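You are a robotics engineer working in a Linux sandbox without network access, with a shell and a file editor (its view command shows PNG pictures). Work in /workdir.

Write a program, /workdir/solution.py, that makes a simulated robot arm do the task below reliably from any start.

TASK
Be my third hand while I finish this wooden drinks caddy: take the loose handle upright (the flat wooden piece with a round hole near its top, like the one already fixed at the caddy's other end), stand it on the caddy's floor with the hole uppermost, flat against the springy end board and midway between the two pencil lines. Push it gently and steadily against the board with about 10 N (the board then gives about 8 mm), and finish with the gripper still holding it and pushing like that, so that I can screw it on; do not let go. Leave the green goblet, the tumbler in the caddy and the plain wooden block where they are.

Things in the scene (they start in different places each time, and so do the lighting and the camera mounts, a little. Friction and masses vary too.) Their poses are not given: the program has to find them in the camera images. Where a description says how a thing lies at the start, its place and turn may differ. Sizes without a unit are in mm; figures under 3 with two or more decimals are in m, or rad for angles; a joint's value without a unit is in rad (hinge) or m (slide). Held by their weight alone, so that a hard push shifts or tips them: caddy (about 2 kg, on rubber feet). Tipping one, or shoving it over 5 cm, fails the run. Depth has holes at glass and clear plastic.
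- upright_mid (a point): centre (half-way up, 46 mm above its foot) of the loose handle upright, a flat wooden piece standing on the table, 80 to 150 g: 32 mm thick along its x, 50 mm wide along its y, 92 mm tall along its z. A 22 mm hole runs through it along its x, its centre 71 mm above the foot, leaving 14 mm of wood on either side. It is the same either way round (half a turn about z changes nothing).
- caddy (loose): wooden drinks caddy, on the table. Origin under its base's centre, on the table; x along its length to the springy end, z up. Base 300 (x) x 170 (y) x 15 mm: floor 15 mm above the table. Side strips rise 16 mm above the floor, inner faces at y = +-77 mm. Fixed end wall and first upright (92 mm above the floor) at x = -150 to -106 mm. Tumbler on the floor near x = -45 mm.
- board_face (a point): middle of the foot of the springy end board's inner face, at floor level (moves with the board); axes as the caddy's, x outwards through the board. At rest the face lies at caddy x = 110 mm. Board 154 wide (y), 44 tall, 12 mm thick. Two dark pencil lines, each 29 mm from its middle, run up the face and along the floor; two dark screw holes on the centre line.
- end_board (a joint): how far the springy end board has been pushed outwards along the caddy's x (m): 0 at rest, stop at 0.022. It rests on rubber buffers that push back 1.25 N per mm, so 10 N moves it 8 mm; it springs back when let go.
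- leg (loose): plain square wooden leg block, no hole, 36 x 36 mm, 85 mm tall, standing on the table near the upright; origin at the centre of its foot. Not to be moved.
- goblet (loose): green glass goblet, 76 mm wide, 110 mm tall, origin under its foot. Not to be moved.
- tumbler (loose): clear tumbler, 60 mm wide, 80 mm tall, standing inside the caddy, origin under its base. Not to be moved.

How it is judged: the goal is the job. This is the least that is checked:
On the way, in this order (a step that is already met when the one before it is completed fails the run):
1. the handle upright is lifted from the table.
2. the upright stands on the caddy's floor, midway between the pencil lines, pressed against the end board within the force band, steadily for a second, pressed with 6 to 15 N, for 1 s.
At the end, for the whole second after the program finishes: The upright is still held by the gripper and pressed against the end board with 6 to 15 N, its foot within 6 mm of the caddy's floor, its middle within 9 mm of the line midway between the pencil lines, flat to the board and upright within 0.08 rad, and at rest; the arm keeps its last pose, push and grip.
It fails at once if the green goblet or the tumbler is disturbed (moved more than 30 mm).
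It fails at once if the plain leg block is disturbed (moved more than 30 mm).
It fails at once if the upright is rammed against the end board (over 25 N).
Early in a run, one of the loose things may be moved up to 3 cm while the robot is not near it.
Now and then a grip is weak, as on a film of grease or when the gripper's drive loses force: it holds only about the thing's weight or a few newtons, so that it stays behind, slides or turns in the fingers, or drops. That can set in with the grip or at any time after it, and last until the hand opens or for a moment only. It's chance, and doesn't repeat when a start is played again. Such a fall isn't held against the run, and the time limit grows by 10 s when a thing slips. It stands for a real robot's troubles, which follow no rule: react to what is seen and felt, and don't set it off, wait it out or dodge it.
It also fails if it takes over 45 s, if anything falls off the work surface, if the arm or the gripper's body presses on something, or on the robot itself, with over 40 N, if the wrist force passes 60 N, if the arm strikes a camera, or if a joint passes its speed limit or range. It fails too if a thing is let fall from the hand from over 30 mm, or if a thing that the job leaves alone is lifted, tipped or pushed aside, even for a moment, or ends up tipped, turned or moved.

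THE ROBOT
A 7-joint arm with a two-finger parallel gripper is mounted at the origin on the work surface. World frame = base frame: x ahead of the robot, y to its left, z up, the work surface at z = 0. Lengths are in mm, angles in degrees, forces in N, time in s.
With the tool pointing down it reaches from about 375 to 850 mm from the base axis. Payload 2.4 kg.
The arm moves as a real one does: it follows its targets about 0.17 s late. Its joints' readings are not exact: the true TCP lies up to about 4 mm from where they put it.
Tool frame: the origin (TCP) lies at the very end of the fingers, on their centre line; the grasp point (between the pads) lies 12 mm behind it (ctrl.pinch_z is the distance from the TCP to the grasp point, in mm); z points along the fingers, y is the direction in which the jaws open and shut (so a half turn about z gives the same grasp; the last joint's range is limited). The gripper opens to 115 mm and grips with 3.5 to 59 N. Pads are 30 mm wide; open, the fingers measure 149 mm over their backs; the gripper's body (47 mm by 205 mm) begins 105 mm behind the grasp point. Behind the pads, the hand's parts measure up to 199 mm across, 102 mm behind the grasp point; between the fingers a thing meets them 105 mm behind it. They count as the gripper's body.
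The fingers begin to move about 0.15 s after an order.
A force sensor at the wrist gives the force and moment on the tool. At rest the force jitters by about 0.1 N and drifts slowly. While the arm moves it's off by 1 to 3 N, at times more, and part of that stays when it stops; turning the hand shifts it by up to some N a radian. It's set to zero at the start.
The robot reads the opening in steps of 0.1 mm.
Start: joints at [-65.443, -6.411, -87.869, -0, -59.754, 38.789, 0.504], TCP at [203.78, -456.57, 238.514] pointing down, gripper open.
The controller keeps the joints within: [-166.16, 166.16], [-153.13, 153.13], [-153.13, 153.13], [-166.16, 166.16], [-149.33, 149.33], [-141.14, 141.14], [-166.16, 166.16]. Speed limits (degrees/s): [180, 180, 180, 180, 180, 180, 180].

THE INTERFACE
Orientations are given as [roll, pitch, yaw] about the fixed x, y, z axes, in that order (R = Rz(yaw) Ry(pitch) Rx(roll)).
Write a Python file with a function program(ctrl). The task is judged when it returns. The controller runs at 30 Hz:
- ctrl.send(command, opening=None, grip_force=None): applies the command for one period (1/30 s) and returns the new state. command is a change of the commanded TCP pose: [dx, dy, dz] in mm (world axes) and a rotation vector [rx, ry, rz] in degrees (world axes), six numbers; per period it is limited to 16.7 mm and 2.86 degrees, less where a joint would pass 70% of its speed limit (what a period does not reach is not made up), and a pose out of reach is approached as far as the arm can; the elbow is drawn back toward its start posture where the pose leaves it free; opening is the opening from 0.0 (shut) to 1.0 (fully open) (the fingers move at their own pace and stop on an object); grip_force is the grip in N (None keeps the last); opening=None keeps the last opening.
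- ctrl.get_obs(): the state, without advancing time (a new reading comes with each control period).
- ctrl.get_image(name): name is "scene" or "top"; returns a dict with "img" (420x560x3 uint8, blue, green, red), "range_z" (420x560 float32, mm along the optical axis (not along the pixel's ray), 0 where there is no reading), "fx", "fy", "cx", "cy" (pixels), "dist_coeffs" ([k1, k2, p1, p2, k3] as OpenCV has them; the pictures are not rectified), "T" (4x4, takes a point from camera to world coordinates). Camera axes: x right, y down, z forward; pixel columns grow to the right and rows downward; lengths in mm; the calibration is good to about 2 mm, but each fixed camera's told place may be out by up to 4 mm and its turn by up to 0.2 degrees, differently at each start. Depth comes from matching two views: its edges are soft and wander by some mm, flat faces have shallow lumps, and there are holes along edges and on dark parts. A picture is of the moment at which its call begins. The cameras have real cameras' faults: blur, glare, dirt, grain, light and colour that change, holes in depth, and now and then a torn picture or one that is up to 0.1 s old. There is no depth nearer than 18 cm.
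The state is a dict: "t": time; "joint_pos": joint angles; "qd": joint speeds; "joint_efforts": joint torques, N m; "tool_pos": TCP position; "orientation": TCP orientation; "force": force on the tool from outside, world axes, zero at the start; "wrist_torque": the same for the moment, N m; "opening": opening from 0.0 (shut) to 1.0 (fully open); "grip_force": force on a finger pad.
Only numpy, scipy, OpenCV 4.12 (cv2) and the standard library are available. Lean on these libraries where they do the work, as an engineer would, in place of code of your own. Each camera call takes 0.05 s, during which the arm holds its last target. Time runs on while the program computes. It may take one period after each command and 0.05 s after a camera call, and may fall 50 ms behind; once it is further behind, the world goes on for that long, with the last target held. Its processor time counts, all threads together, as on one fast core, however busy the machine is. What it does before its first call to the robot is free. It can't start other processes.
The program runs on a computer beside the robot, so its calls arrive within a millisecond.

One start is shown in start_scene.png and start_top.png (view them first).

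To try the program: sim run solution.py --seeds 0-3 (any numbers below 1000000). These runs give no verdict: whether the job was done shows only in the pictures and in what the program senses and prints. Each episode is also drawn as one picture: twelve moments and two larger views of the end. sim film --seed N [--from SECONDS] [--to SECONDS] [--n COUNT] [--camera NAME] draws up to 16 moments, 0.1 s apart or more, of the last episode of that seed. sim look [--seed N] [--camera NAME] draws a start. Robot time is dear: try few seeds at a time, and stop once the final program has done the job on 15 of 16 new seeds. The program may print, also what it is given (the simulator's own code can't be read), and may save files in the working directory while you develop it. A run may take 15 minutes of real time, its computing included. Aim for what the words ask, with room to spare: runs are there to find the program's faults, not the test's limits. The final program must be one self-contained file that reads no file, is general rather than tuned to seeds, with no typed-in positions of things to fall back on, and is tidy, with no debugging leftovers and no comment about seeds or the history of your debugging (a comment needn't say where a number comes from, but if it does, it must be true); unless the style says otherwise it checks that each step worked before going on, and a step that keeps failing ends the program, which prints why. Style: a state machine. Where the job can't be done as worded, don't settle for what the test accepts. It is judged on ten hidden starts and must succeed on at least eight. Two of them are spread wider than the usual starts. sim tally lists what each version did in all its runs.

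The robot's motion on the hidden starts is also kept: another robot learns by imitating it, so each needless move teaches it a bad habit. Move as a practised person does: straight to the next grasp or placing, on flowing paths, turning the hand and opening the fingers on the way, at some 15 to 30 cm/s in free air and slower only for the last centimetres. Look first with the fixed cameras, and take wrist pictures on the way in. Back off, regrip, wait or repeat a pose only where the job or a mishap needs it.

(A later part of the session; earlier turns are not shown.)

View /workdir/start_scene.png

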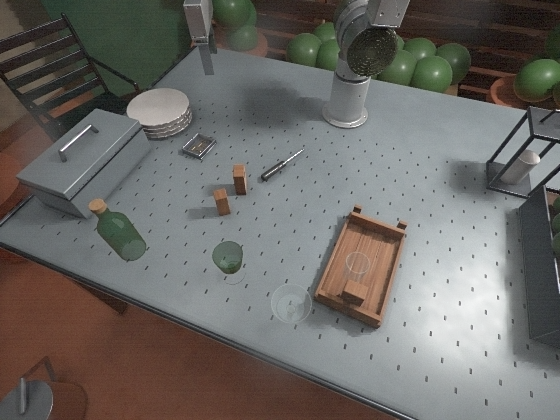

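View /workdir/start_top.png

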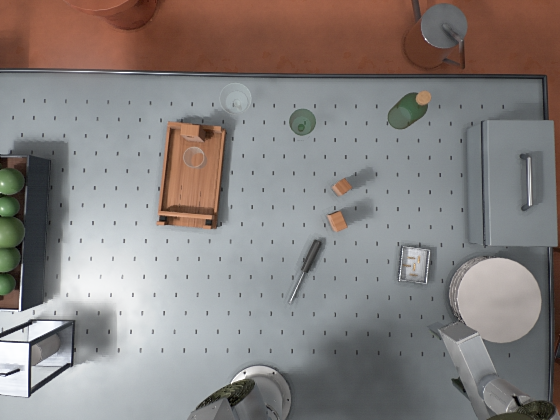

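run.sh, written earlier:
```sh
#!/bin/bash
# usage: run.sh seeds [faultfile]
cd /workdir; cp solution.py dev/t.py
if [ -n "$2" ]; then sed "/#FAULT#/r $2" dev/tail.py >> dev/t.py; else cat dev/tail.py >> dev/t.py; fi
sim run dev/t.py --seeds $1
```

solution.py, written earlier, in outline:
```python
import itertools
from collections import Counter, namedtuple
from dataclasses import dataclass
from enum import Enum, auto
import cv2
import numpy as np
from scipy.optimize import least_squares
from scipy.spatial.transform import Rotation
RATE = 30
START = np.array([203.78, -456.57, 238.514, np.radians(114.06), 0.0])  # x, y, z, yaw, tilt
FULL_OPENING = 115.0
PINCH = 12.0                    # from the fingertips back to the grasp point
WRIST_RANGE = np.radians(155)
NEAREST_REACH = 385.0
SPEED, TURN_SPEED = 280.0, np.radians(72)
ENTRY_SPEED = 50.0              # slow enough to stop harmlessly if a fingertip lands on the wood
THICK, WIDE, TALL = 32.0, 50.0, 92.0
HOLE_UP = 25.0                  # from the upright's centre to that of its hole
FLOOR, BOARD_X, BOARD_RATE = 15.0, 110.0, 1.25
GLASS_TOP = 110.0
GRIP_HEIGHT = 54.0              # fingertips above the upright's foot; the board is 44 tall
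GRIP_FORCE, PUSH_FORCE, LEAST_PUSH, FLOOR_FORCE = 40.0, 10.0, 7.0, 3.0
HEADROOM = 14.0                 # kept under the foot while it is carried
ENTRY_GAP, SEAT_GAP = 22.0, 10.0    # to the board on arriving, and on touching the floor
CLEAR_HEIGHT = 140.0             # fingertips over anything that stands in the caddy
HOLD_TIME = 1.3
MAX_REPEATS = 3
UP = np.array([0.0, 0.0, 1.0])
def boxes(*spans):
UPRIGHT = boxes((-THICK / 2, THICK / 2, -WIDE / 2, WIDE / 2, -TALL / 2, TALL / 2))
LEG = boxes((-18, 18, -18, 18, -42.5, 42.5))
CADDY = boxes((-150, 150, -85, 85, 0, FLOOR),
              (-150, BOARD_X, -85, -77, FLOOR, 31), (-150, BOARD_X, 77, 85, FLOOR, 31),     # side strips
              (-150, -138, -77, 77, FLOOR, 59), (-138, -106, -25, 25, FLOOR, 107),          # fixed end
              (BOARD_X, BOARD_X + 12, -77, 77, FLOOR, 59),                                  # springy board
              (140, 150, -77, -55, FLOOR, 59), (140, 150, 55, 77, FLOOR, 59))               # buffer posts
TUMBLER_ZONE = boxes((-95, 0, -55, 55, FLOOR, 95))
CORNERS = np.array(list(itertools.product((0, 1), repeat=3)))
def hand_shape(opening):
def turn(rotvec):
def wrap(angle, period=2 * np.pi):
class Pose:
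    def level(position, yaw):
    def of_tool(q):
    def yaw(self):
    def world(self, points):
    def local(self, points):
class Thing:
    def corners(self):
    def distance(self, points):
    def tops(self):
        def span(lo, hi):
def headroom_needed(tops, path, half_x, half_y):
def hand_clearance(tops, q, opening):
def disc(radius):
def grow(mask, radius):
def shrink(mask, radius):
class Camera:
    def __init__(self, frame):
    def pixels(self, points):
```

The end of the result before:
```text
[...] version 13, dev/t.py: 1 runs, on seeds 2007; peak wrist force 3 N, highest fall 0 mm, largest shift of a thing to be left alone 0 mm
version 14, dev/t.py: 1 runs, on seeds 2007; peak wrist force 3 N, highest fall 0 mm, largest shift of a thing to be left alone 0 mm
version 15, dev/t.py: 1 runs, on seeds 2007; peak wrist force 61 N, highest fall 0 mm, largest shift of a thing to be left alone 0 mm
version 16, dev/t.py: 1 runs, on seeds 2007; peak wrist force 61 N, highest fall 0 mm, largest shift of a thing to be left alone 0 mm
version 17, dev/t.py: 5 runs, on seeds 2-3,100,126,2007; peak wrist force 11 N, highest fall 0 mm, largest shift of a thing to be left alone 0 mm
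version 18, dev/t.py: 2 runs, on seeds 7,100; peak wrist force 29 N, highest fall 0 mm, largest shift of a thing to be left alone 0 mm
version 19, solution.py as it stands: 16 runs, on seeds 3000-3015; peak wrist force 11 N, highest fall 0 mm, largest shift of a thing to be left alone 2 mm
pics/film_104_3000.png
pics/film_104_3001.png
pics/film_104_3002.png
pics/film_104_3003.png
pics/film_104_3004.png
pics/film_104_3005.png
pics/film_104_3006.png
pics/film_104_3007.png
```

```bash
cd /workdir && sim tally --help; sim --help; cat dev/run.sh; sed -n 1,80p dev/l2.py; ls dev data | head -120
```

```bash
cd /workdir && sed -n 480,1135p solution.py
```

```text
usage: sim tally [-h] [program]

positional arguments:
  program

options:
  -h, --help  show this help message and exit
usage: sim [-h] {run,look,film,tally} ...

positional arguments:
  {run,look,film,tally}

options:
  -h, --help            show this help message and exit
#!/bin/bash
# usage: run.sh seeds [faultfile]
cd /workdir; cp solution.py dev/t.py
if [ -n "$2" ]; then sed "/#FAULT#/r $2" dev/tail.py >> dev/t.py; else cat dev/tail.py >> dev/t.py; fi
sim run dev/t.py --seeds $1
import sys,pickle,glob;sys.path.insert(0,'.')
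from solution import *
np.set_printoptions(precision=1,suppress=True,linewidth=200)
d=pickle.load(open(glob.glob('data/%s*'%sys.argv[1])[0],'rb'));c=Pose(*d['c']);t0,t1,k=float(sys.argv[2]),float(sys.argv[3]),int(sys.argv[4])
for f in d['fits']:
    if t0<=f[1]<=t1:print('fit',f[0],'%.2f'%f[1],f[2],f[3],f[4],'->',f[5]-f[4],'yaw %.1f err %.2f n %d dt %.3f'%(np.degrees(f[6]),*f[7:]))
for st,q,o in [l for l in d['log'] if t0<=l[2]['t']<=t1][::k]:
    p=c.local(o['tool_pos']);print('%-8s %5.2f'%(st,o['t']),p,'lag',c.local(q[:3])-p,'F',o['force']@c.R,'r %.0f op %.1f g %.1f'%(np.hypot(*o['tool_pos'][:2]),o['opening']*115,o['grip_force']),*([o['orientation'],o['joint_pos']] if len(sys.argv)>5 else []))
data:
l_1799222232574138074.pkl
l_1799222232627915352.pkl
l_1799222232668385951.pkl
l_1799222232705892848.pkl
l_1799222236330348790.pkl
l_1799222236380594846.pkl
l_1799222236385991790.pkl
l_1799222236440759499.pkl
l_1799222240156651337.pkl
l_1799222240163333862.pkl
l_1799222240250805775.pkl
l_1799222240268689807.pkl
l_1799222243907602310.pkl
l_1799222243969574724.pkl
l_1799222243975128258.pkl
l_1799222244070043196.pkl
l_1799222247593444366.pkl
l_1799222247632213154.pkl
l_1799222247788525196.pkl
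l_1799222247871226105.pkl
l_1799222251180830662.pkl
l_1799222251327885088.pkl
l_1799222251545127773.pkl
l_1799222251959890790.pkl
l_1799222254724539887.pkl
l_1799222255152092463.pkl
l_1799222255375077892.pkl
l_1799222255682715492.pkl
l_1799222258359479357.pkl
l_1799222258744282392.pkl
l_1799222258835995488.pkl
l_1799222259170787737.pkl
p_514.pkl
p_577.pkl
r_490_180_1895.pkl
r_500_194_1772.pkl
r_500_194_2351.pkl
r_509_237_1887.pkl
r_509_237_2061.pkl
r_530_150_1787.pkl
r_533_108_1902.pkl
r_535_64_2723.pkl
r_539_65_2578.pkl
r_539_65_2598.pkl
r_539_65_2614.pkl
r_539_65_2637.pkl
r_541_158_2461.pkl
r_544_34_2477.pkl
r_544_34_2753.pkl
r_544_34_2768.pkl
r_546_25_2478.pkl
r_557_163_1886.pkl
r_557_163_2358.pkl
r_557_163_2445.pkl
r_568_0_2461.pkl
r_570_158_1900.pkl
r_570_158_2158.pkl
r_570_158_2753.pkl
r_574_149_1887.pkl
r_574_149_2176.pkl
r_574_54_2356.pkl
r_575_53_1771.pkl
r_575_53_2156.pkl
r_575_53_2722.pkl
r_576_151_2056.pkl
r_577_53_2476.pkl
r_577_54_2057.pkl
r_588_96_1771.pkl
r_588_96_2063.pkl
r_588_96_2722.pkl
r_588_97_2362.pkl
r_588_97_2442.pkl
r_591_190_2461.pkl
r_591_190_2723.pkl
r_599_130_1902.pkl
r_599_69_1915.pkl
r_600_130_2151.pkl
r_635_138_2475.pkl
r_675_22_2463.pkl
s0.pkl
s1.pkl
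s2.pkl
s3.pkl
s4.pkl
s5.pkl
s6.pkl
s7.pkl

dev:
ed.py
end.py
f_drop.py
f_dump.py
f_hit.py
f_mix.py
fr.py
g.py
grab.py
l1.py
l2.py
l3.py
l4.py
percep.py
probe.py
run.sh
t.py
t1.py
t10.py
t1b.py
t2.py
t3.py
t4.py
t5.py
t6.py
t7.py
t8.py
t9.py
tail.py
v1.py
```

```text
    def add_steps(self, steps, delay):
        first = max(int(round(delay * RATE)), 0)
        self.queue = np.pad(self.queue, ((0, max(first + len(steps) - len(self.queue), 0)), (0, 0)))
        self.queue[first:first + len(steps)] += steps

    def brake(self):
        """Run out level within a few periods, going no lower than the hand is now."""
        self.queue = self.queue[:1] * (1, 1, 0, 1, 1) * np.linspace(0.8, 0.2, 4)[:, None]
        self.add(shift(UP * max(self.tool.p[2] - self.q[2], 0)), 2 / RATE)

    def stop_here(self):
        """Drop the queue and pull the target back to just above where the hand really is."""
        self.queue = self.queue[:0]
        self.add(shift(self.tool.p - self.q[:3] + UP * 3), 1 / RATE)

    def step(self, extra=0.0):
        move = self.queue[:1].sum(0) + extra
        self.queue = self.queue[1:]
        move /= max(1, np.linalg.norm(move[:3]) / 16, np.degrees(np.linalg.norm(move[3:])) / 2.8)
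        spin = Rotation.from_matrix(Pose.of_tool(self.q + move).R @ Pose.of_tool(self.q).R.T)
        self.q = self.q + move
        self.obs = self.ctrl.send(np.r_[move[:3], spin.as_rotvec(degrees=True)],
                                  opening=self.jaws / FULL_OPENING, grip_force=GRIP_FORCE)
        self.forces.append(self.obs["force"])

    def run(self, leave=0.0):
        """Play the queue until only `leave` seconds of it remain."""
        while self.remaining > leave:
            self.step()

    def run_gently(self, leave=0.0):
        """As run, but stop on meeting something. True if nothing was met."""
        while self.remaining > leave:
            self.step()
            if self.bumped():
                self.stop_here()
                return False
        return True

    def settle(self):
        """Come to rest in free air, and take up any motion that the controller had to leave out."""
        self.add(np.zeros(5), 0.35, self.remaining)
        self.run()
        jaw_axis = self.tool.R[:, 1]
        error = np.r_[self.tool.p - self.q[:3], wrap(np.arctan2(jaw_axis[0], -jaw_axis[1]) - self.q[3]), 0]
        if np.linalg.norm(error[:3]) > 10 or abs(error[3]) > 0.04:
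            self.q = self.q + error

    def bumped(self):
        return np.linalg.norm(self.force() - self.force(6, ago=8)) > 7

    def close(self):
        self.jaws = 0.0
        for _ in range(RATE):
            self.step()
            if self.obs["grip_force"] > 0.75 * GRIP_FORCE or self.opening < THICK / 2:
                break

    def open(self, opening):
        self.jaws = opening
        for _ in range(RATE):
            self.step()
            if self.opening > opening - 6 and not self.remaining:
                break

    def touch_down(self, expected):
        """Play the queue, then creep down until a surface is felt, at about the expected hand height.

        Returns how far above that height the hand stopped, and the force felt just before.
        """
        while True:
            self.step(shift(-UP * 5 / RATE) * (self.remaining < 0.2))
            above, free = self.tool.p[2] - expected, self.force(6, ago=4)
            if above < -4 or (self.force() - free)[2] > (1.5 if above < 2 else 3.5):
                break
        self.queue = self.queue[:0]
        self.add(shift(UP * (self.tool.p[2] - 0.3 - self.q[2])), 1 / RATE)
        return above, free


def wrist_yaws(yaw, xy, limit=WRIST_RANGE):
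    """The hand yaws, half a turn apart, that the last joint allows at xy."""
    middle = np.pi + np.arctan2(xy[1], xy[0])
    options = middle + wrap(yaw - middle, np.pi) + np.pi * np.arange(-1, 2)
    return options[np.abs(options - middle) < limit]


# ---------------------------------------------------------------- the job

class State(Enum):
    SURVEY = auto()
    APPROACH = auto()
    DESCEND = auto()
    GRIP = auto()
    CARRY = auto()
    SEAT = auto()
    PRESS = auto()
    HOLD = auto()
    BACK_OFF = auto()
    REGRIP = auto()
    RETREAT = auto()
    CENTRE = auto()
    SET_DOWN = auto()
    STEP_ASIDE = auto()
    STAND_UP = auto()
    DONE = auto()


@dataclass
class Grasp:
    span: float             # of the wood between the pads
    room: float             # left on either side by the open fingers
    hang: float = GRIP_HEIGHT   # fingertips above the foot
    sound: bool = True      # no slip or loss of force since the fingers closed

    @property
    def twist(self):
        """The hand's yaw less the upright's."""
        return np.pi / 2 if self.span == THICK else 0.0

    @property
    def opening(self):
        return self.span + 2 * self.room


class Job:
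    def __init__(self, ctrl):
        self.ctrl, self.arm = ctrl, Arm(ctrl)
        self.cameras = {}
        self.caddy = self.upright = self.leg = self.grasp = None
        self.clutter = np.zeros((0, 3))
        self.free_force = np.zeros(3)
        self.floor_z = 0.0
        self.caddy_slides = False
        self.troubles = Counter()

    def run(self):
        state = State.SURVEY
        while state is not State.DONE:
            state = getattr(self, state.name.lower())()

    def mishap(self, trouble, state):
        """Report a failed step and go to the state that deals with it, unless it keeps failing."""
        self.troubles[trouble] += 1
        if self.troubles[trouble] > MAX_REPEATS:
            print(f"Giving up: {trouble}, again and again.")
            return State.DONE
        print(f"{self.arm.obs['t']:.1f} s: {trouble}; going to {state.name}.")
        return state

    # ---- seeing and feeling

    def look(self, *names):
        views = []
        for name in names:
            self.arm.obs = self.ctrl.get_obs()
            hand = Thing(hand_shape(self.arm.opening), self.arm.tool)
            frame = self.ctrl.get_image(name)
            if name not in self.cameras:
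                self.cameras[name] = Camera(frame)
            views.append(View(self.cameras[name], frame, hand))
        return views

    def obstacles(self):
        tumbler = Thing(TUMBLER_ZONE, self.caddy.pose)
        return np.vstack([self.clutter, self.caddy.tops(), tumbler.tops(), self.leg.tops()])

    def note_clutter(self, view):
        tops = view.clutter()
        for thing in (self.caddy, self.upright, self.leg):
            tops = tops[thing.distance(tops) > 12]
        self.clutter = np.vstack([self.clutter, tops])

    def follow_caddy(self, views, others):
        found = fit(views, self.caddy, others, slacks=(12, 4, 3))
        if found.error < 1.3:
            self.caddy = found.thing

    def follow(self, view, block, other):
        """A standing block where it is now, in case it has been moved. Unchanged if it can't be seen."""
        def fit_from(xy):
            start = standing(block.shape, xy, block.pose.yaw, self.caddy)
            return fit([view], start, [self.caddy, other], slacks=(8, 4))

        def moved_by(xy):
            return np.linalg.norm(xy - block.pose.p[:2])

        fits = [fit_from(block.pose.p[:2])]
        if fits[0].error > 0.8 or moved_by(fits[0].thing.pose.p[:2]) > 4:
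            near = [b for b in loose_blobs([view], [self.caddy, other], 35, 120) if moved_by(b.centre) < 55]
            fits += [fit_from(xy) for xy in [fits[0].thing.pose.p[:2]] + [b.centre for b in near[:1]]]
        fits = [f for f in fits if f.error < 1.1 and f.support > 30 and moved_by(f.thing.pose.p[:2]) < 45]
        return min(fits, key=lambda f: f.error).thing if fits else block

    def held_upright(self, tool):
        """Where the upright should be when the hand is at `tool`."""
        centre = tool.world([0, 0, self.grasp.hang - TALL / 2])
        return Thing(UPRIGHT, Pose.level(centre, tool.yaw - self.grasp.twist))

    def offset_in_caddy(self):
        """Where the held upright is, less where the joints put it, in the caddy's axes. None if unclear."""
        view, = self.look("scene")
        expected = self.held_upright(view.hand.pose)
        found = fit([view], expected, [self.caddy, self.leg], ON_SURFACE[:2], slacks=(9, 6, 4))
        offset = (found.thing.pose.p - expected.pose.p) @ self.caddy.pose.R
        return offset if found.error < 1.2 and np.linalg.norm(offset) < 32 else None

    def measure_slide(self, view):
        """How far the upright has slid down in the fingers. None if unclear."""
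        expected = self.held_upright(view.hand.pose)
        found = fit([view], expected, [self.caddy, self.leg], np.eye(6)[:3], slacks=(9, 4))
        return expected.pose.p[2] - found.thing.pose.p[2] if found.error < 1.2 else None

    def holding(self):
        """Whether the wood is between the pads. Notes any weakening of the grip."""
        if self.arm.obs["grip_force"] < GRIP_FORCE / 2:
            self.grasp.sound = False
        return abs(self.arm.opening - self.grasp.span) < 3

    def push(self, periods=3):
        return (self.free_force - self.arm.force(periods)) @ self.caddy.pose.R[:, 0]

    # ---- planning

    def place_xy(self, gap):
        return self.caddy.pose.world([BOARD_X - THICK / 2 - gap, 0, 0])[:2]

    def grasp_pose(self, grasp):
        """The hand's pose on the upright that needs the least turning, now and on the way to the board."""
        pose = self.upright.pose
        yaws = itertools.product(wrist_yaws(pose.yaw + grasp.twist, pose.p),
                                 wrist_yaws(self.caddy.pose.yaw + grasp.twist, self.place_xy(0)))
        yaw = min(yaws, key=lambda y: 1.2 * abs(y[0] - self.arm.goal[3]) + abs(y[1] - y[0]))[0]
        return np.r_[pose.p + UP * (GRIP_HEIGHT - TALL / 2), yaw, 0.0]

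    def aim(self):
        """Choose the grasp: across the thickness, unless a neighbour leaves the fingers no room."""
        tops = self.obstacles()
        options = [Grasp(THICK, 13), Grasp(THICK, 9), Grasp(WIDE, 12), Grasp(WIDE, 8)]

        def merit(grasp):
            chosen_before = self.grasp is not None and self.grasp.span == grasp.span
            return min(hand_clearance(tops, self.grasp_pose(grasp), grasp.opening) + 2 * chosen_before, 7)

        self.grasp = max(options, key=merit)
        self.arm.jaws = self.grasp.opening
        return self.grasp_pose(self.grasp)

    def fly_over(self, target, height):
        """Queue a straight move to above `target`, at `height` or over whatever is in the way."""
        arm = self.arm
        path = np.linspace(arm.goal, np.r_[target[:2], height, target[3:]], 25)
        needed = headroom_needed(self.obstacles(), path, 30, self.arm.jaws / 2 + 30) + 20
        if (path[:, 2] < needed).any():
            path[-1, 2] = max(height, needed.max())
        if arm.goal[2] < path[-1, 2] - 5:
            arm.add(shift(UP * (path[-1, 2] - arm.goal[2])), delay=arm.remaining)
        arm.add(path[-1] - arm.goal, delay=arm.remaining - 0.25)

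    def crossing(self, start):
        """The level path to the board, bowed if that avoids a climb, and the hand heights it needs."""
        grasp, xy, tops = self.grasp, self.place_xy(ENTRY_GAP), self.obstacles()
        yaw = min(wrist_yaws(self.caddy.pose.yaw + grasp.twist, xy), key=lambda y: abs(y - start[3]))
        move = np.r_[xy - start[:2], 0, yaw - start[3], -start[4]]
        aside = shift(np.cross(UP, move[:3]))
        options = []
        for bow in (0, 0.06, -0.06, 0.12, -0.12, 0.18, -0.18):
            share = np.cumsum(ease(duration(move, SPEED / (1 + abs(bow)))))
            path = start + np.outer(share, move) + np.outer(bow * np.sin(np.pi * share), aside)
            under = headroom_needed(tops, path - (0, 0, 0, grasp.twist, 0), THICK / 2 + 13, WIDE / 2 + 13)
            cramped = max(NEAREST_REACH - np.hypot(*path[:, :2].T).min(), 0)
            options.append((under.max() + 100 * abs(bow) + 5 * cramped, path, under + HEADROOM + grasp.hang))
        return min(options, key=lambda option: option[0])[1:]

    def plan_carry(self):
        """Queue a lift, a crossing and a descent that overlap as far as the obstacles allow."""
        arm = self.arm
        start, delay = arm.goal, arm.remaining
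        path, needed = self.crossing(start)
        rise = max(needed.max() + 4 - start[2], 0)
        fall = start[2] + rise - (FLOOR + HEADROOM + self.grasp.hang)
        up = rise * ease(duration(shift(UP * rise), 180))
        down = fall * ease(duration(shift(UP * fall), 120))

        # Leave the spot only when well lifted, so that a piece that stays behind isn't swept over.
        needed[0] = max(needed[0], start[2] + min(0.6 * rise, 25))
        periods = np.arange(len(path))
        set_off = max((np.searchsorted(start[2] + np.cumsum(up), needed) - periods).max(), 0)
        sink = (periods - np.searchsorted(np.cumsum(down), start[2] + rise - needed, "right")).max() + 1
        sink = set_off + max(sink, len(path) - 0.7 * len(down))
        arm.add_steps(np.outer(up, shift(UP)), delay)
        arm.add_steps(np.diff(path, axis=0, prepend=[start]), delay + set_off / RATE)
        arm.add_steps(np.outer(down, shift(-UP)), delay + sink / RATE)

    def plan_stand_up(self):
        """The grasp, and the hand's poses for taking up and setting down the lying upright.

        Where a leaning hand has no room, the piece is only moved, still lying, to where it has.
        """
        pose, tops = self.upright.pose, self.obstacles()
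        on_face = abs(pose.R[2, 0]) > abs(pose.R[2, 1])
        grasp = Grasp(WIDE if on_face else THICK, 11)
        lying_height, above_centre = (THICK / 2, 11.0) if on_face else (WIDE / 2, 6.0)
        heading, righting = np.arctan2(pose.R[1, 2], pose.R[0, 2]), np.arccos(pose.R[2, 2])
        yaw = min(wrist_yaws(heading, pose.p, WRIST_RANGE - 0.6), key=lambda y: abs(y - self.arm.q[3]))
        sense = np.sign(np.cos(yaw - heading))

        def hand_at(point, hand_yaw, lean):
            q = np.r_[point, hand_yaw, sense * lean]
            return np.r_[Pose.of_tool(q).world([0, 0, PINCH]), q[3:]]

        def free(q, margin=12):
            return hand_clearance(tops, q, grasp.opening) > margin

        spots = [pose.p[:2] + reach * np.array([np.cos(angle), np.sin(angle)])
                 for reach in (0, 70, 140, 210, 280) for angle in np.arange(8 if reach else 1) * np.pi / 4]
        spots = [xy for xy in spots if NEAREST_REACH + 60 < np.linalg.norm(xy) < 680
                 and headroom_needed(tops, np.r_[xy, 0, 0][None], 60, 60)[0] == 0]
        targets = [(xy, yaw + swing) for xy in spots for swing in np.radians([0, 45, -45, 90, -90])
                   if abs(yaw + swing - np.pi - np.arctan2(xy[1], xy[0])) < WRIST_RANGE - 0.6]
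        for lean in np.radians([45, 35, 25]):
            pick = hand_at(pose.p + UP * above_centre, yaw, lean)
            if free(pick, 5):
                places = (hand_at([*xy, TALL / 2], new_yaw, lean - righting) for xy, new_yaw in targets)
                place = next(filter(free, places), None)
                if place is not None:
                    return grasp, pick, place
        pick = hand_at(pose.p + UP * above_centre, yaw, 0)
        if free(pick, 2):
            for xy, new_yaw in targets:
< truncated lines 331-333 >
...t(point, new_yaw, np.pi / 2 - righting)
        return None

    # ---- states

    def survey(self):
        """Find everything with both cameras."""
        views = self.look("top", "scene")
        if self.leg is not None:
            return self.find_again(views)
        self.caddy = find_caddy(views)
        if self.caddy is None:
            return self.mishap("the caddy is not in sight", State.SURVEY)
        self.upright, self.leg = tell_blocks_apart(views, self.caddy)
        if self.upright is None:
            return self.mishap("the upright can't be told from the leg", State.SURVEY)
        self.note_clutter(views[0])

        # Split the cameras' disagreement, so that either can be used alone from now on.
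        top, scene = (fit([view], self.upright, [self.leg], slacks=(4,)).thing.pose.p for view in views)
        self.cameras["top"].pose.p -= (top - scene) / 2
        self.cameras["scene"].pose.p += (top - scene) / 2
        self.upright.pose.p = (top + scene) / 2
        return State.APPROACH

    def find_again(self, views):
        self.follow_caddy(views, [self.leg])
        self.upright = find_fallen(views, self.caddy, self.leg)
        if self.upright is None:
            return self.mishap("the upright is not in sight", State.STEP_ASIDE)
        if self.upright.pose.R[2, 2] > 0.99:
            return State.APPROACH
        evidence = hole_evidence(views, self.upright)
        if abs(evidence) < 0.12:
            return self.mishap("the upright lies with its hole out of sight", State.STEP_ASIDE)
        if evidence < 0:
            self.upright.pose.R = self.upright.pose.R @ turn([np.pi, 0, 0])
        return self.mishap("the upright has fallen over", State.STAND_UP)

    def approach(self):
        """Fly over the upright, following it if it is moved meanwhile."""
        arm = self.arm
        target = self.aim()
        if np.linalg.norm((target - arm.goal)[:2]) > 10 or abs(target[3] - arm.goal[3]) > 0.2:
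            self.fly_over(target, target[2] + TALL - GRIP_HEIGHT + 22)
        if arm.remaining > 1.0:
            arm.run(leave=0.85)
            top, scene = self.look("top", "scene")
            self.leg = self.follow(scene, self.leg, self.upright)
            self.upright = self.follow(scene, self.upright, self.leg)
            self.note_clutter(top)
            arm.step()
            target = self.aim()
        change = (target - arm.goal) * (1, 1, 0, 1, 1)
        arm.add(change, max(duration(change, 120), arm.remaining))
        return State.DESCEND

    def descend(self):
        """Lower the fingers around the upright: slowly past its top, with a last look just above it."""
        arm = self.arm
        top = self.upright.pose.p[2] + TALL / 2
        entry = top - 12 - arm.goal[2]
        arm.add(shift(UP * entry), abs(entry) / ENTRY_SPEED + 0.5, arm.remaining - 0.5)
        arm.add(shift(UP * (top - TALL + GRIP_HEIGHT - arm.goal[2])), 0.55, arm.remaining - 0.5)
        while arm.q[2] > top + 11:
            arm.step()
        view, = self.look("scene")
        before = self.upright.pose.p, self.leg.pose.p
        self.upright = self.follow(view, self.upright, self.leg)
        self.leg = self.follow(view, self.leg, self.upright)
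        room = hand_clearance(self.leg.tops(), arm.goal, arm.jaws)
        if np.linalg.norm(self.upright.pose.p - before[0]) > 5 or (
                np.linalg.norm(self.leg.pose.p - before[1]) > 8 and room < 5):
            arm.brake()
            return self.mishap("a block has been moved", State.APPROACH)
        if not arm.run_gently():
            return self.mishap("the fingers met something on the way down", State.RETREAT)
        return State.GRIP

    def grip(self):
        """Close the fingers, and use the wait to check on the caddy and the leg."""
        arm = self.arm
        arm.jaws = 0.0
        arm.step()
        view, = self.look("scene")
        self.leg = self.follow(view, self.leg, self.upright)
        self.follow_caddy([view], [self.upright, self.leg])
        arm.step()
        self.free_force = arm.force(3)
        arm.close()
        if not self.holding():
            return self.mishap("the fingers didn't close on the upright", State.RETREAT)
        if not self.grasp.sound:
            return self.mishap("the grip is weak", State.REGRIP)
        self.grasp.hang = arm.tool.p[2] - (self.upright.pose.p[2] - TALL / 2)
        placed = (np.linalg.norm(arm.q[:2] - self.place_xy(SEAT_GAP)) < 12
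                  and abs(wrap(arm.q[3] - self.grasp.twist - self.caddy.pose.yaw, np.pi)) < 0.02)
        self.floor_z = FLOOR + self.grasp.hang
        return State.CENTRE if placed else State.CARRY

    def carry(self):
        """Take the upright, low over the table, to just above the floor in front of the board."""
        arm, was_sound = self.arm, self.grasp.sound
        self.plan_carry()
        checked = False
        while arm.remaining > 0.1:
            arm.step()
            if not checked and np.linalg.norm((arm.goal - arm.q)[:2]) < 230 and arm.q[2] > self.grasp.hang + 35:
                checked = True
                self.check_on_the_way()
            if not self.holding():
                arm.brake()
                return self.mishap("the upright has left the fingers", State.RETREAT)
            if was_sound and not self.grasp.sound:
                arm.brake()
                return self.mishap("the grip is slipping", State.SET_DOWN)
            if arm.bumped():
                arm.stop_here()
                arm.add(shift(UP * 20), 0.5)
                return self.mishap("the upright bumped into something", State.SET_DOWN)
        return State.SEAT

    def check_on_the_way(self):
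        """See that the upright hasn't slid in the fingers, and follow the caddy if it has been moved."""
        arm = self.arm
        view, = self.look("scene")
        if (self.measure_slide(view) or 0) > 9 and (self.measure_slide(*self.look("scene")) or 0) > 9:
            self.grasp.sound = False
        arm.step()
        self.follow_caddy([view], [self.held_upright(view.hand.pose), self.leg])
        arm.add(np.r_[self.place_xy(ENTRY_GAP) - arm.goal[:2], 0,
                      wrap(self.caddy.pose.yaw + self.grasp.twist - arm.goal[3], np.pi), 0], 0.6)

    def seat(self):
        """Centre the upright between the pencil lines and lower it until its foot is felt on the floor."""
        arm = self.arm
        expected = FLOOR + self.grasp.hang
        arm.add(shift(np.r_[self.place_xy(SEAT_GAP), expected + 0.5] - arm.goal[:3]), 0.9)
        if arm.run_gently(leave=0.7):
            offset = self.offset_in_caddy()
            if offset is not None:
                arm.add(shift(-self.caddy.pose.R @ offset), 0.5)
        above, self.free_force = arm.touch_down(expected)
        self.floor_z = arm.tool.p[2]
        self.upright = standing(UPRIGHT, arm.q[:2], self.caddy.pose.yaw, self.caddy)
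        if not self.holding():
            return self.mishap("the upright has left the fingers", State.RETREAT)
        if abs(above) > 2 or not self.grasp.sound:
            return self.mishap("the grip has slipped", State.REGRIP)
        return State.PRESS

    def centre(self):
        """Shift an upright that already stands on the floor to the middle of the pencil lines."""
        arm = self.arm
        arm.add(shift(UP * (self.floor_z + 0.3 - arm.goal[2])), 2 / RATE)
        arm.run()
        offset = self.offset_in_caddy()
        target = self.place_xy(SEAT_GAP) - (0 if offset is None else (self.caddy.pose.R @ offset)[:2])
        if np.linalg.norm(target - arm.goal[:2]) > 2:
            arm.add(np.r_[target - arm.goal[:2], 0, 0, 0], 0.5)
            arm.run()
        return State.PRESS

    def press(self):
        """Slide the upright up to the board and lean on it, keeping its foot lightly on the floor.

        The board gives in step with the push. Travel beyond that means that the caddy itself has
        begun to slide, and the push is then left at what the caddy bears.
        """
        arm, along = self.arm, self.caddy.pose.R[:, 0]
        speed, slack = 0.0, []
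        for _ in range(4 * RATE):
            shortfall = PUSH_FORCE - self.push()
            if abs(shortfall) < 0.6 and abs(speed) < 4:
                return State.HOLD
            speed = min(np.clip(3.0 * shortfall, -25, 25), speed + 4)
            lift = 2.2 * ((arm.force(3) - self.free_force)[2] - FLOOR_FORCE)
            lift = np.clip(lift, (self.floor_z - 4 - arm.q[2]) * RATE, (self.floor_z + 2 - arm.q[2]) * RATE)
            arm.step(shift(along * speed + UP * lift) / RATE)
            if not (self.holding() and self.grasp.sound):
                return self.mishap("the grip gave way while pushing", State.BACK_OFF)
            travel = self.caddy.pose.local(arm.tool.p)[0] + THICK / 2 - BOARD_X
            if self.push(1) > 5:
                slack.append(travel - self.push(1) / BOARD_RATE)
                if np.mean(slack[-2:]) - np.median(slack) > 1.2:
                    self.caddy_slides = True
                    return self.mishap("the caddy begins to slide, so the push stays as it is", State.HOLD)
            if travel > 22:
                break
        self.grasp.sound = False
        return self.mishap("the push doesn't build up", State.BACK_OFF)

    def hold(self):
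        """Keep still, and check the push, the grip and the place."""
        arm = self.arm
        least = LEAST_PUSH if self.caddy_slides else PUSH_FORCE - 2
        asides = []
        for period in range(int(HOLD_TIME * RATE)):
            arm.step()
            if not (self.holding() and self.grasp.sound):
                return self.mishap("the grip gave way while pushing", State.BACK_OFF)
            if not least < self.push(6) < PUSH_FORCE + 2.5:
                return self.mishap("the push has drifted", State.PRESS)
            if period == 6:
                offsets = [o for o in (self.offset_in_caddy(), self.offset_in_caddy()) if o is not None]
                asides = [abs((self.caddy.pose.local(arm.tool.p) + offset)[1]) for offset in offsets]
                if min(asides, default=0) > 5.5:
                    return self.mishap("the upright is off the centre line", State.BACK_OFF)
        place = f"{np.mean(asides):.1f} mm from the centre line" if asides else "its place not confirmed by the camera"
        print(f"Holding the upright against the board with {self.push(15):.1f} N, {place}.")
        return State.DONE

    def back_off(self):
        """Let the board spring back, then centre the upright afresh or take a new grip."""
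        arm = self.arm
        arm.add(np.r_[self.place_xy(SEAT_GAP) - arm.goal[:2], self.floor_z + 1 - arm.goal[2], 0, 0], 0.7)
        arm.run()
        self.follow_caddy(self.look("scene"), [self.held_upright(arm.tool), self.leg])
        self.upright = standing(UPRIGHT, arm.q[:2], self.caddy.pose.yaw, self.caddy)
        return State.CENTRE if self.holding() and self.grasp.sound else State.REGRIP

    def set_down(self):
        """Stand a slipping upright on the table below or, if there is no room, take it on to the caddy."""
        arm, grasp = self.arm, self.grasp
        grasp.sound = False
        arm.add(np.zeros(5), 0.35)
        arm.run()
        here = arm.q - (0, 0, 0, grasp.twist, 0)
        if not self.holding():
            return self.mishap("the upright has left the fingers", State.RETREAT)
        slide = self.measure_slide(*self.look("scene"))
        slide = 20 if slide is None else max(slide, 0)
        at_start = np.linalg.norm(here[:2] - self.upright.pose.p[:2]) < 12
        if not at_start and headroom_needed(self.obstacles(), here[None], 45, 40)[0] > 0:
            grasp.hang += slide
            return State.CARRY
        self.upright = standing(UPRIGHT, here[:2], here[3], self.caddy)
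        lowest = self.upright.pose.p[2] - TALL / 2 + grasp.hang
        arm.add(shift(UP * min(lowest + slide + 10 - arm.goal[2], 0)))
        rest = lowest - arm.goal[2]
        arm.add(shift(UP * rest), abs(rest) / 30 + 0.3, arm.remaining - 0.2)
        while arm.remaining:
            arm.step()
            if not self.holding():
                arm.brake()
                return self.mishap("the upright has left the fingers", State.RETREAT)
            if arm.bumped():
                arm.stop_here()
                break
        return State.REGRIP

    def regrip(self):
        """Open the fingers around the standing upright and bring them back to the gripping height."""
        arm = self.arm
        self.grasp = Grasp(self.grasp.span, self.grasp.room)
        arm.open(self.grasp.opening)
        change = self.upright.pose.p[2] - TALL / 2 + GRIP_HEIGHT - arm.goal[2]
        if abs(change) > 2:
            arm.add(shift(UP * change))
            arm.run()
        return State.GRIP

    def retreat(self):
        """Open the fingers and lift them clear."""
        arm = self.arm
        arm.open(self.grasp.opening)
        arm.add(np.r_[0, 0, max(CLEAR_HEIGHT - arm.goal[2], 0), 0, -arm.goal[4]])
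        arm.settle()
        return State.SURVEY

    def step_aside(self):
        """Swing the arm about its base, out of the cameras' way."""
        arm = self.arm
        bearing = np.arctan2(arm.q[1], arm.q[0])
        swing = -0.55 if bearing > -0.5 else 0.8
        xy = 450 * np.array([np.cos(bearing + swing), np.sin(bearing + swing)])
        self.fly_over(np.r_[xy, 0, arm.q[3] + swing, 0], 200)
        arm.run()
        return State.SURVEY

    def stand_up(self):
        """Pinch the lying upright with a leaning hand, and lean the other way to set it on its foot."""
        arm = self.arm
        plan = self.plan_stand_up()
        if plan is None:
            print("Giving up: the hand has no room at the fallen upright.")
            return State.DONE
        self.grasp, pick, place = plan
        arm.jaws = self.grasp.opening
        self.fly_over(pick, CLEAR_HEIGHT)
        arm.add(pick - arm.goal, duration(pick - arm.goal, 130), arm.remaining - 0.2)
        if not arm.run_gently():
            return self.mishap("the fingers met something on the way down", State.RETREAT)
        arm.close()
        if not (self.holding() and self.grasp.sound):
            return self.mishap("the fingers didn't get hold of the fallen upright", State.RETREAT)

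        tops, path = self.obstacles(), np.linspace(pick, place, 9)
        path[:, 2] = headroom_needed(tops, path, 65, 55).max() + 65
        while min(hand_clearance(tops, q, self.grasp.span) for q in path) < 12:
            path[:, 2] += 20
        arm.add(shift(UP * (path[0, 2] - pick[2])))
        arm.add((place - pick) * (1, 1, 0, 1, 1), delay=arm.remaining - 0.3)
        arm.add(shift(UP * (place[2] + 10 - arm.goal[2])), delay=arm.remaining - 0.2)
        arm.add(shift(-UP * 8), 0.6, arm.remaining - 0.15)
        if arm.run_gently(leave=0.5) and self.holding():
            arm.touch_down(place[2])
        return State.RETREAT


def program(ctrl):
    Job(ctrl).run()
```

```bash
cd /workdir && cat dev/tail.py; for s in 3008 3004; do echo "# probe $s" > dev/f_tag.py; dev/run.sh $s dev/f_tag.py | grep -v drawn; done; sim tally | tail -4; ls -t data | head -3
```

```text

# ---- development wrapper
import pickle,time
class Rec:
    def __init__(s,c): s.c=c;s.log=[];s.frames=[];s.job=None;s.state=None;s.fault=None
    def get_obs(s): return s.c.get_obs()
    def get_image(s,n):
        o=s.c.get_obs();f=s.c.get_image(n);s.frames.append((s.state,n,o,f));return f
    def send(s,cmd,opening=None,grip_force=None):
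        if s.state=='APPROACH' and s.job.arm.q[2]<100 and len(s.log)<90 and DUMP:raise SystemError
        if s.fault: opening,grip_force=s.fault(s,opening,grip_force)
        o=s.c.send(cmd,opening=opening,grip_force=grip_force);s.log.append((s.state,s.job.arm.q.copy(),o));return o
FAULT=None
DUMP=False
#FAULT#
_fit=fit
def program(ctrl):
    global fit
    np.set_printoptions(precision=1,suppress=True)
    r=Rec(ctrl);j=r.job=Job(r);r.fault=FAULT;fits=[];line=[]
    def fit(views,thing,*a,**k):
        t=time.process_time();f=_fit(views,thing,*a,**k)
        fits.append((r.state,j.arm.obs['t'],'C' if len(thing.shape)>1 else 'U' if thing.shape is UPRIGHT else 'L',len(views),thing.pose.p.copy(),f.thing.pose.p.copy(),f.thing.pose.yaw,f.error,f.support,time.process_time()-t));return f
    for st in State:
        if hasattr(j,st.name.lower()):
            def w(m=getattr(j,st.name.lower()),n=st.name):
                r.state=n;line.append('%s@%.1f'%(n,j.arm.obs['t']));return m()
            setattr(j,st.name.lower(),w)
    se=j.offset_in_caddy
    def se2():
        e=se();line.append('side=%s'%(None if e is None else (e+j.caddy.pose.local(j.arm.tool.p)*[0,1,0]*(r.state=='HOLD'))[:2]));return e
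    j.offset_in_caddy=se2
    ms=j.measure_slide
    def ms2(v):
        e=ms(v);line.append('slide=%s'%(e and round(e,1)));return e
    j.measure_slide=ms2
    try: j.run()
    finally:
        r.state='END';r.fault=None
        try:
            for i in range(12):j.arm.step()
            for n in('scene','top'):r.get_image(n)
        except BaseException:pass
        name='r_%d_%d_%d'%(*j.caddy.pose.p[:2],time.time()%10000)
        print(' '.join(line));print(name,j.grasp)
        pickle.dump(dict(log=r.log,frames=r.frames,fits=fits,c=(j.caddy.pose.p,j.caddy.pose.R),free=j.free_force,floor=j.floor_z,cams={n:(c.pose.p,c.pose.R) for n,c in j.cameras.items()}),open('/workdir/data/%s.pkl'%name,'wb'))
seed 3008: ran (13.1 s, 0.12 s of it while the program computed)
  peaks (forces smoothed over 0.04 s; joint_speed as a share of its limit): {'wrist_N': 9.16, 'joint_speed': 0.32}
  printed:
    0.1 s: the upright can't be told from the leg; going to SURVEY.
    2.3 s: a block has been moved; going to APPROACH.
    9.9 s: the caddy begins to slide, so the push stays as it is; going to HOLD.
    Holding the upright against the board with 8.4 N, 1.2 mm from the centre line.
    SURVEY@0.0 SURVEY@0.1 APPROACH@0.2 DESCEND@1.5 APPROACH@2.3 DESCEND@2.3 GRIP@3.8 CARRY@4.2 slide=-3.0 SEAT@7.2 side=[ 0.2 -0.6] PRESS@8.2 HOLD@9.9 side=[-0.4  1.1] side=[-1.3  1.3]
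    r_587_100_2930 Grasp(span=32.0, room=13, hang=np.float64(54.54814953250513), sound=True)
1 run
seed 3004: ran (12.06 s, 0.09 s of it while the program computed)
  peaks (forces smoothed over 0.04 s; joint_speed as a share of its limit): {'wrist_N': 9.34, 'joint_speed': 0.23}
  printed:
    8.9 s: the caddy begins to slide, so the push stays as it is; going to HOLD.
    Holding the upright against the board with 9.2 N, 1.4 mm from the centre line.
    SURVEY@0.0 APPROACH@0.1 DESCEND@2.0 GRIP@3.6 CARRY@4.0 slide=-2.7 SEAT@6.1 side=[-0.4  0.5] PRESS@7.3 HOLD@8.9 side=[-1.4 -1.5] side=[ 0.5 -1.4]
    r_574_155_2941 Grasp(span=32.0, room=13, hang=np.float64(54.71298508494881), sound=True)
1 run
version 18, dev/t.py: 2 runs, on seeds 7,100; peak wrist force 29 N, highest fall 0 mm, largest shift of a thing to be left alone 0 mm
version 19, solution.py as it stands: 16 runs, on seeds 3000-3015; peak wrist force 11 N, highest fall 0 mm, largest shift of a thing to be left alone 2 mm
version 20, dev/t.py: 1 runs, on seeds 3008; peak wrist force 9 N, highest fall 0 mm, largest shift of a thing to be left alone 2 mm
version 21, dev/t.py: 1 runs, on seeds 3004; peak wrist force 9 N, highest fall 0 mm, largest shift of a thing to be left alone 1 mm
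r_574_155_2941.pkl
r_587_100_2930.pkl
r_544_34_2768.pkl
```

```bash
cd /workdir && cat > dev/l5.py <<'E'
import sys,pickle;sys.path.insert(0,'.')
from solution import *
np.set_printoptions(precision=1,suppress=True,linewidth=200)
for n in sys.argv[1:]:
    d=pickle.load(open('data/'+n,'rb'));c=Pose(*d['c'])
    print(n)
    for f in d['fits']:
        if f[0]!='SURVEY':print(' fit',f[0],'%.2f'%f[1],f[2],f[4],'->',f[5]-f[4],'err %.2f'%f[7])
    L=[l for l in d['log'] if l[0] in('PRESS','HOLD','END')]
    for st,q,o in L[::6]:
        p=c.local(o['tool_pos']);F=(d['free']-o['force'])@c.R[:,0]
        print('  %-6s %.2f push %.1f slack %.1f'%(st,o['t'],F,p[0]+16-110-F/1.25))
    print(' max side force before lift', max(np.linalg.norm(o['force']) for st,q,o in d['log'] if st in('DESCEND','GRIP')))
E
python3 dev/l5.py r_587_100_2930.pkl r_574_155_2941.pkl
```

```text
r_587_100_2930.pkl
 fit APPROACH 1.40 L [ 442.  -317.7   42.5] -> [0.7 0.7 0. ] err 0.55
 fit APPROACH 1.40 U [ 511.6 -283.5   46. ] -> [0.1 0.6 0. ] err 0.49
 fit DESCEND 2.28 U [ 511.7 -282.9   46. ] -> [-17.8  14.9   0. ] err 0.46
 fit DESCEND 2.28 U [ 493.9 -268.    46. ] -> [0.  0.1 0. ] err 0.46
 fit DESCEND 2.28 U [ 492.6 -274.6   46. ] -> [1.3 6.7 0. ] err 0.46
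 fit DESCEND 2.28 L [ 442.6 -316.9   42.5] -> [-0.5  0.8  0. ] err 0.48
 fit DESCEND 2.33 U [ 493.9 -267.9   46. ] -> [0.8 0.8 0. ] err 0.48
 fit DESCEND 2.33 L [ 442.1 -316.2   42.5] -> [ 0.8 -0.6  0. ] err 0.53
 fit GRIP 3.82 L [ 442.9 -316.8   42.5] -> [2.8 0.  0. ] err 0.31
 fit GRIP 3.82 C [587.3 100.5   0. ] -> [ 0.1 -0.   0. ] err 0.69
 fit CARRY 5.80 U [ 499.9 -186.3  151.1] -> [1.4 1.3 3. ] err 0.65
 fit CARRY 5.88 C [587.5 100.4   0. ] -> [-0.1 -0.1  0. ] err 0.70
 fit SEAT 7.35 U [517.2  82.9  76.1] -> [-0.3  0.6  0. ] err 0.47
 fit HOLD 10.13 U [488.9  75.6  61.3] -> [0.4 0.  0. ] err 0.48
 fit HOLD 10.18 U [488.9  75.6  61.3] -> [1.3 0.1 0. ] err 0.49
  PRESS  8.23 push -0.2 slack -10.3
  PRESS  8.43 push 0.0 slack -10.4
  PRESS  8.63 push 0.8 slack -8.7
  PRESS  8.83 push 0.8 slack -2.2
  PRESS  9.03 push 3.6 slack -1.1
  PRESS  9.23 push 6.2 slack -0.8
  PRESS  9.43 push 7.7 slack -1.3
  PRESS  9.63 push 8.7 slack -1.3
  PRESS  9.83 push 9.4 slack -1.2
  HOLD   10.03 push 8.0 slack 1.3
  HOLD   10.33 push 8.2 slack 1.1
  HOLD   10.53 push 8.6 slack 0.8
  HOLD   10.73 push 8.5 slack 0.9
  HOLD   10.93 push 8.4 slack 0.9
  HOLD   11.13 push 8.5 slack 0.9
  END    11.33 push 8.5 slack 0.8
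  END    11.53 push 8.1 slack 1.2
 max side force before lift 2.928294890797278
r_574_155_2941.pkl
 fit APPROACH 1.88 L [ 479.5 -198.9   42.5] -> [ 0.8 -0.6  0. ] err 0.56
 fit APPROACH 1.88 U [ 637.7 -143.    46. ] -> [0.2 0.2 0. ] err 0.44
 fit DESCEND 2.76 U [ 637.9 -142.8   46. ] -> [0.8 1.4 0. ] err 0.48
 fit DESCEND 2.76 L [ 480.3 -199.4   42.5] -> [ 1.7 -0.2  0. ] err 0.42
 fit GRIP 3.61 L [ 480.3 -199.4   42.5] -> [1.8 0.4 0. ] err 0.21
 fit GRIP 3.61 C [576.3 155.1   0. ] -> [-1.9 -0.2  0. ] err 0.72
 fit CARRY 4.96 U [615.3 -93.3  96.9] -> [1.4 1.2 2.7] err 0.60
 fit CARRY 5.04 C [574.4 154.9   0. ] -> [0.2 0.2 0. ] err 0.71
 fit SEAT 6.34 U [502.7 148.   77.4] -> [ 0.5 -0.5  0. ] err 0.35
 fit HOLD 9.09 U [473.9 147.7  60.9] -> [1.3 0.3 0. ] err 0.48
 fit HOLD 9.14 U [473.9 147.7  60.9] -> [-0.5 -0.   0. ] err 0.46
  PRESS  7.33 push -0.8 slack -9.3
  PRESS  7.53 push 0.0 slack -9.8
  PRESS  7.72 push 0.4 slack -7.4
  PRESS  7.92 push 0.8 slack -1.6
  PRESS  8.12 push 4.0 slack -1.3
  PRESS  8.32 push 6.6 slack -1.3
  PRESS  8.53 push 8.3 slack -1.8
  PRESS  8.72 push 9.0 slack -1.6
  HOLD   8.93 push 8.2 slack 0.4
  HOLD   9.22 push 9.0 slack -0.1
  HOLD   9.43 push 9.3 slack -0.4
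  HOLD   9.62 push 9.0 slack -0.1
  HOLD   9.82 push 9.3 slack -0.3
  HOLD   10.03 push 9.0 slack -0.1
  HOLD   10.22 push 9.1 slack -0.2
  END    10.43 push 9.3 slack -0.4
  END    10.62 push 9.2 slack -0.3
 max side force before lift 3.012803770732184
```

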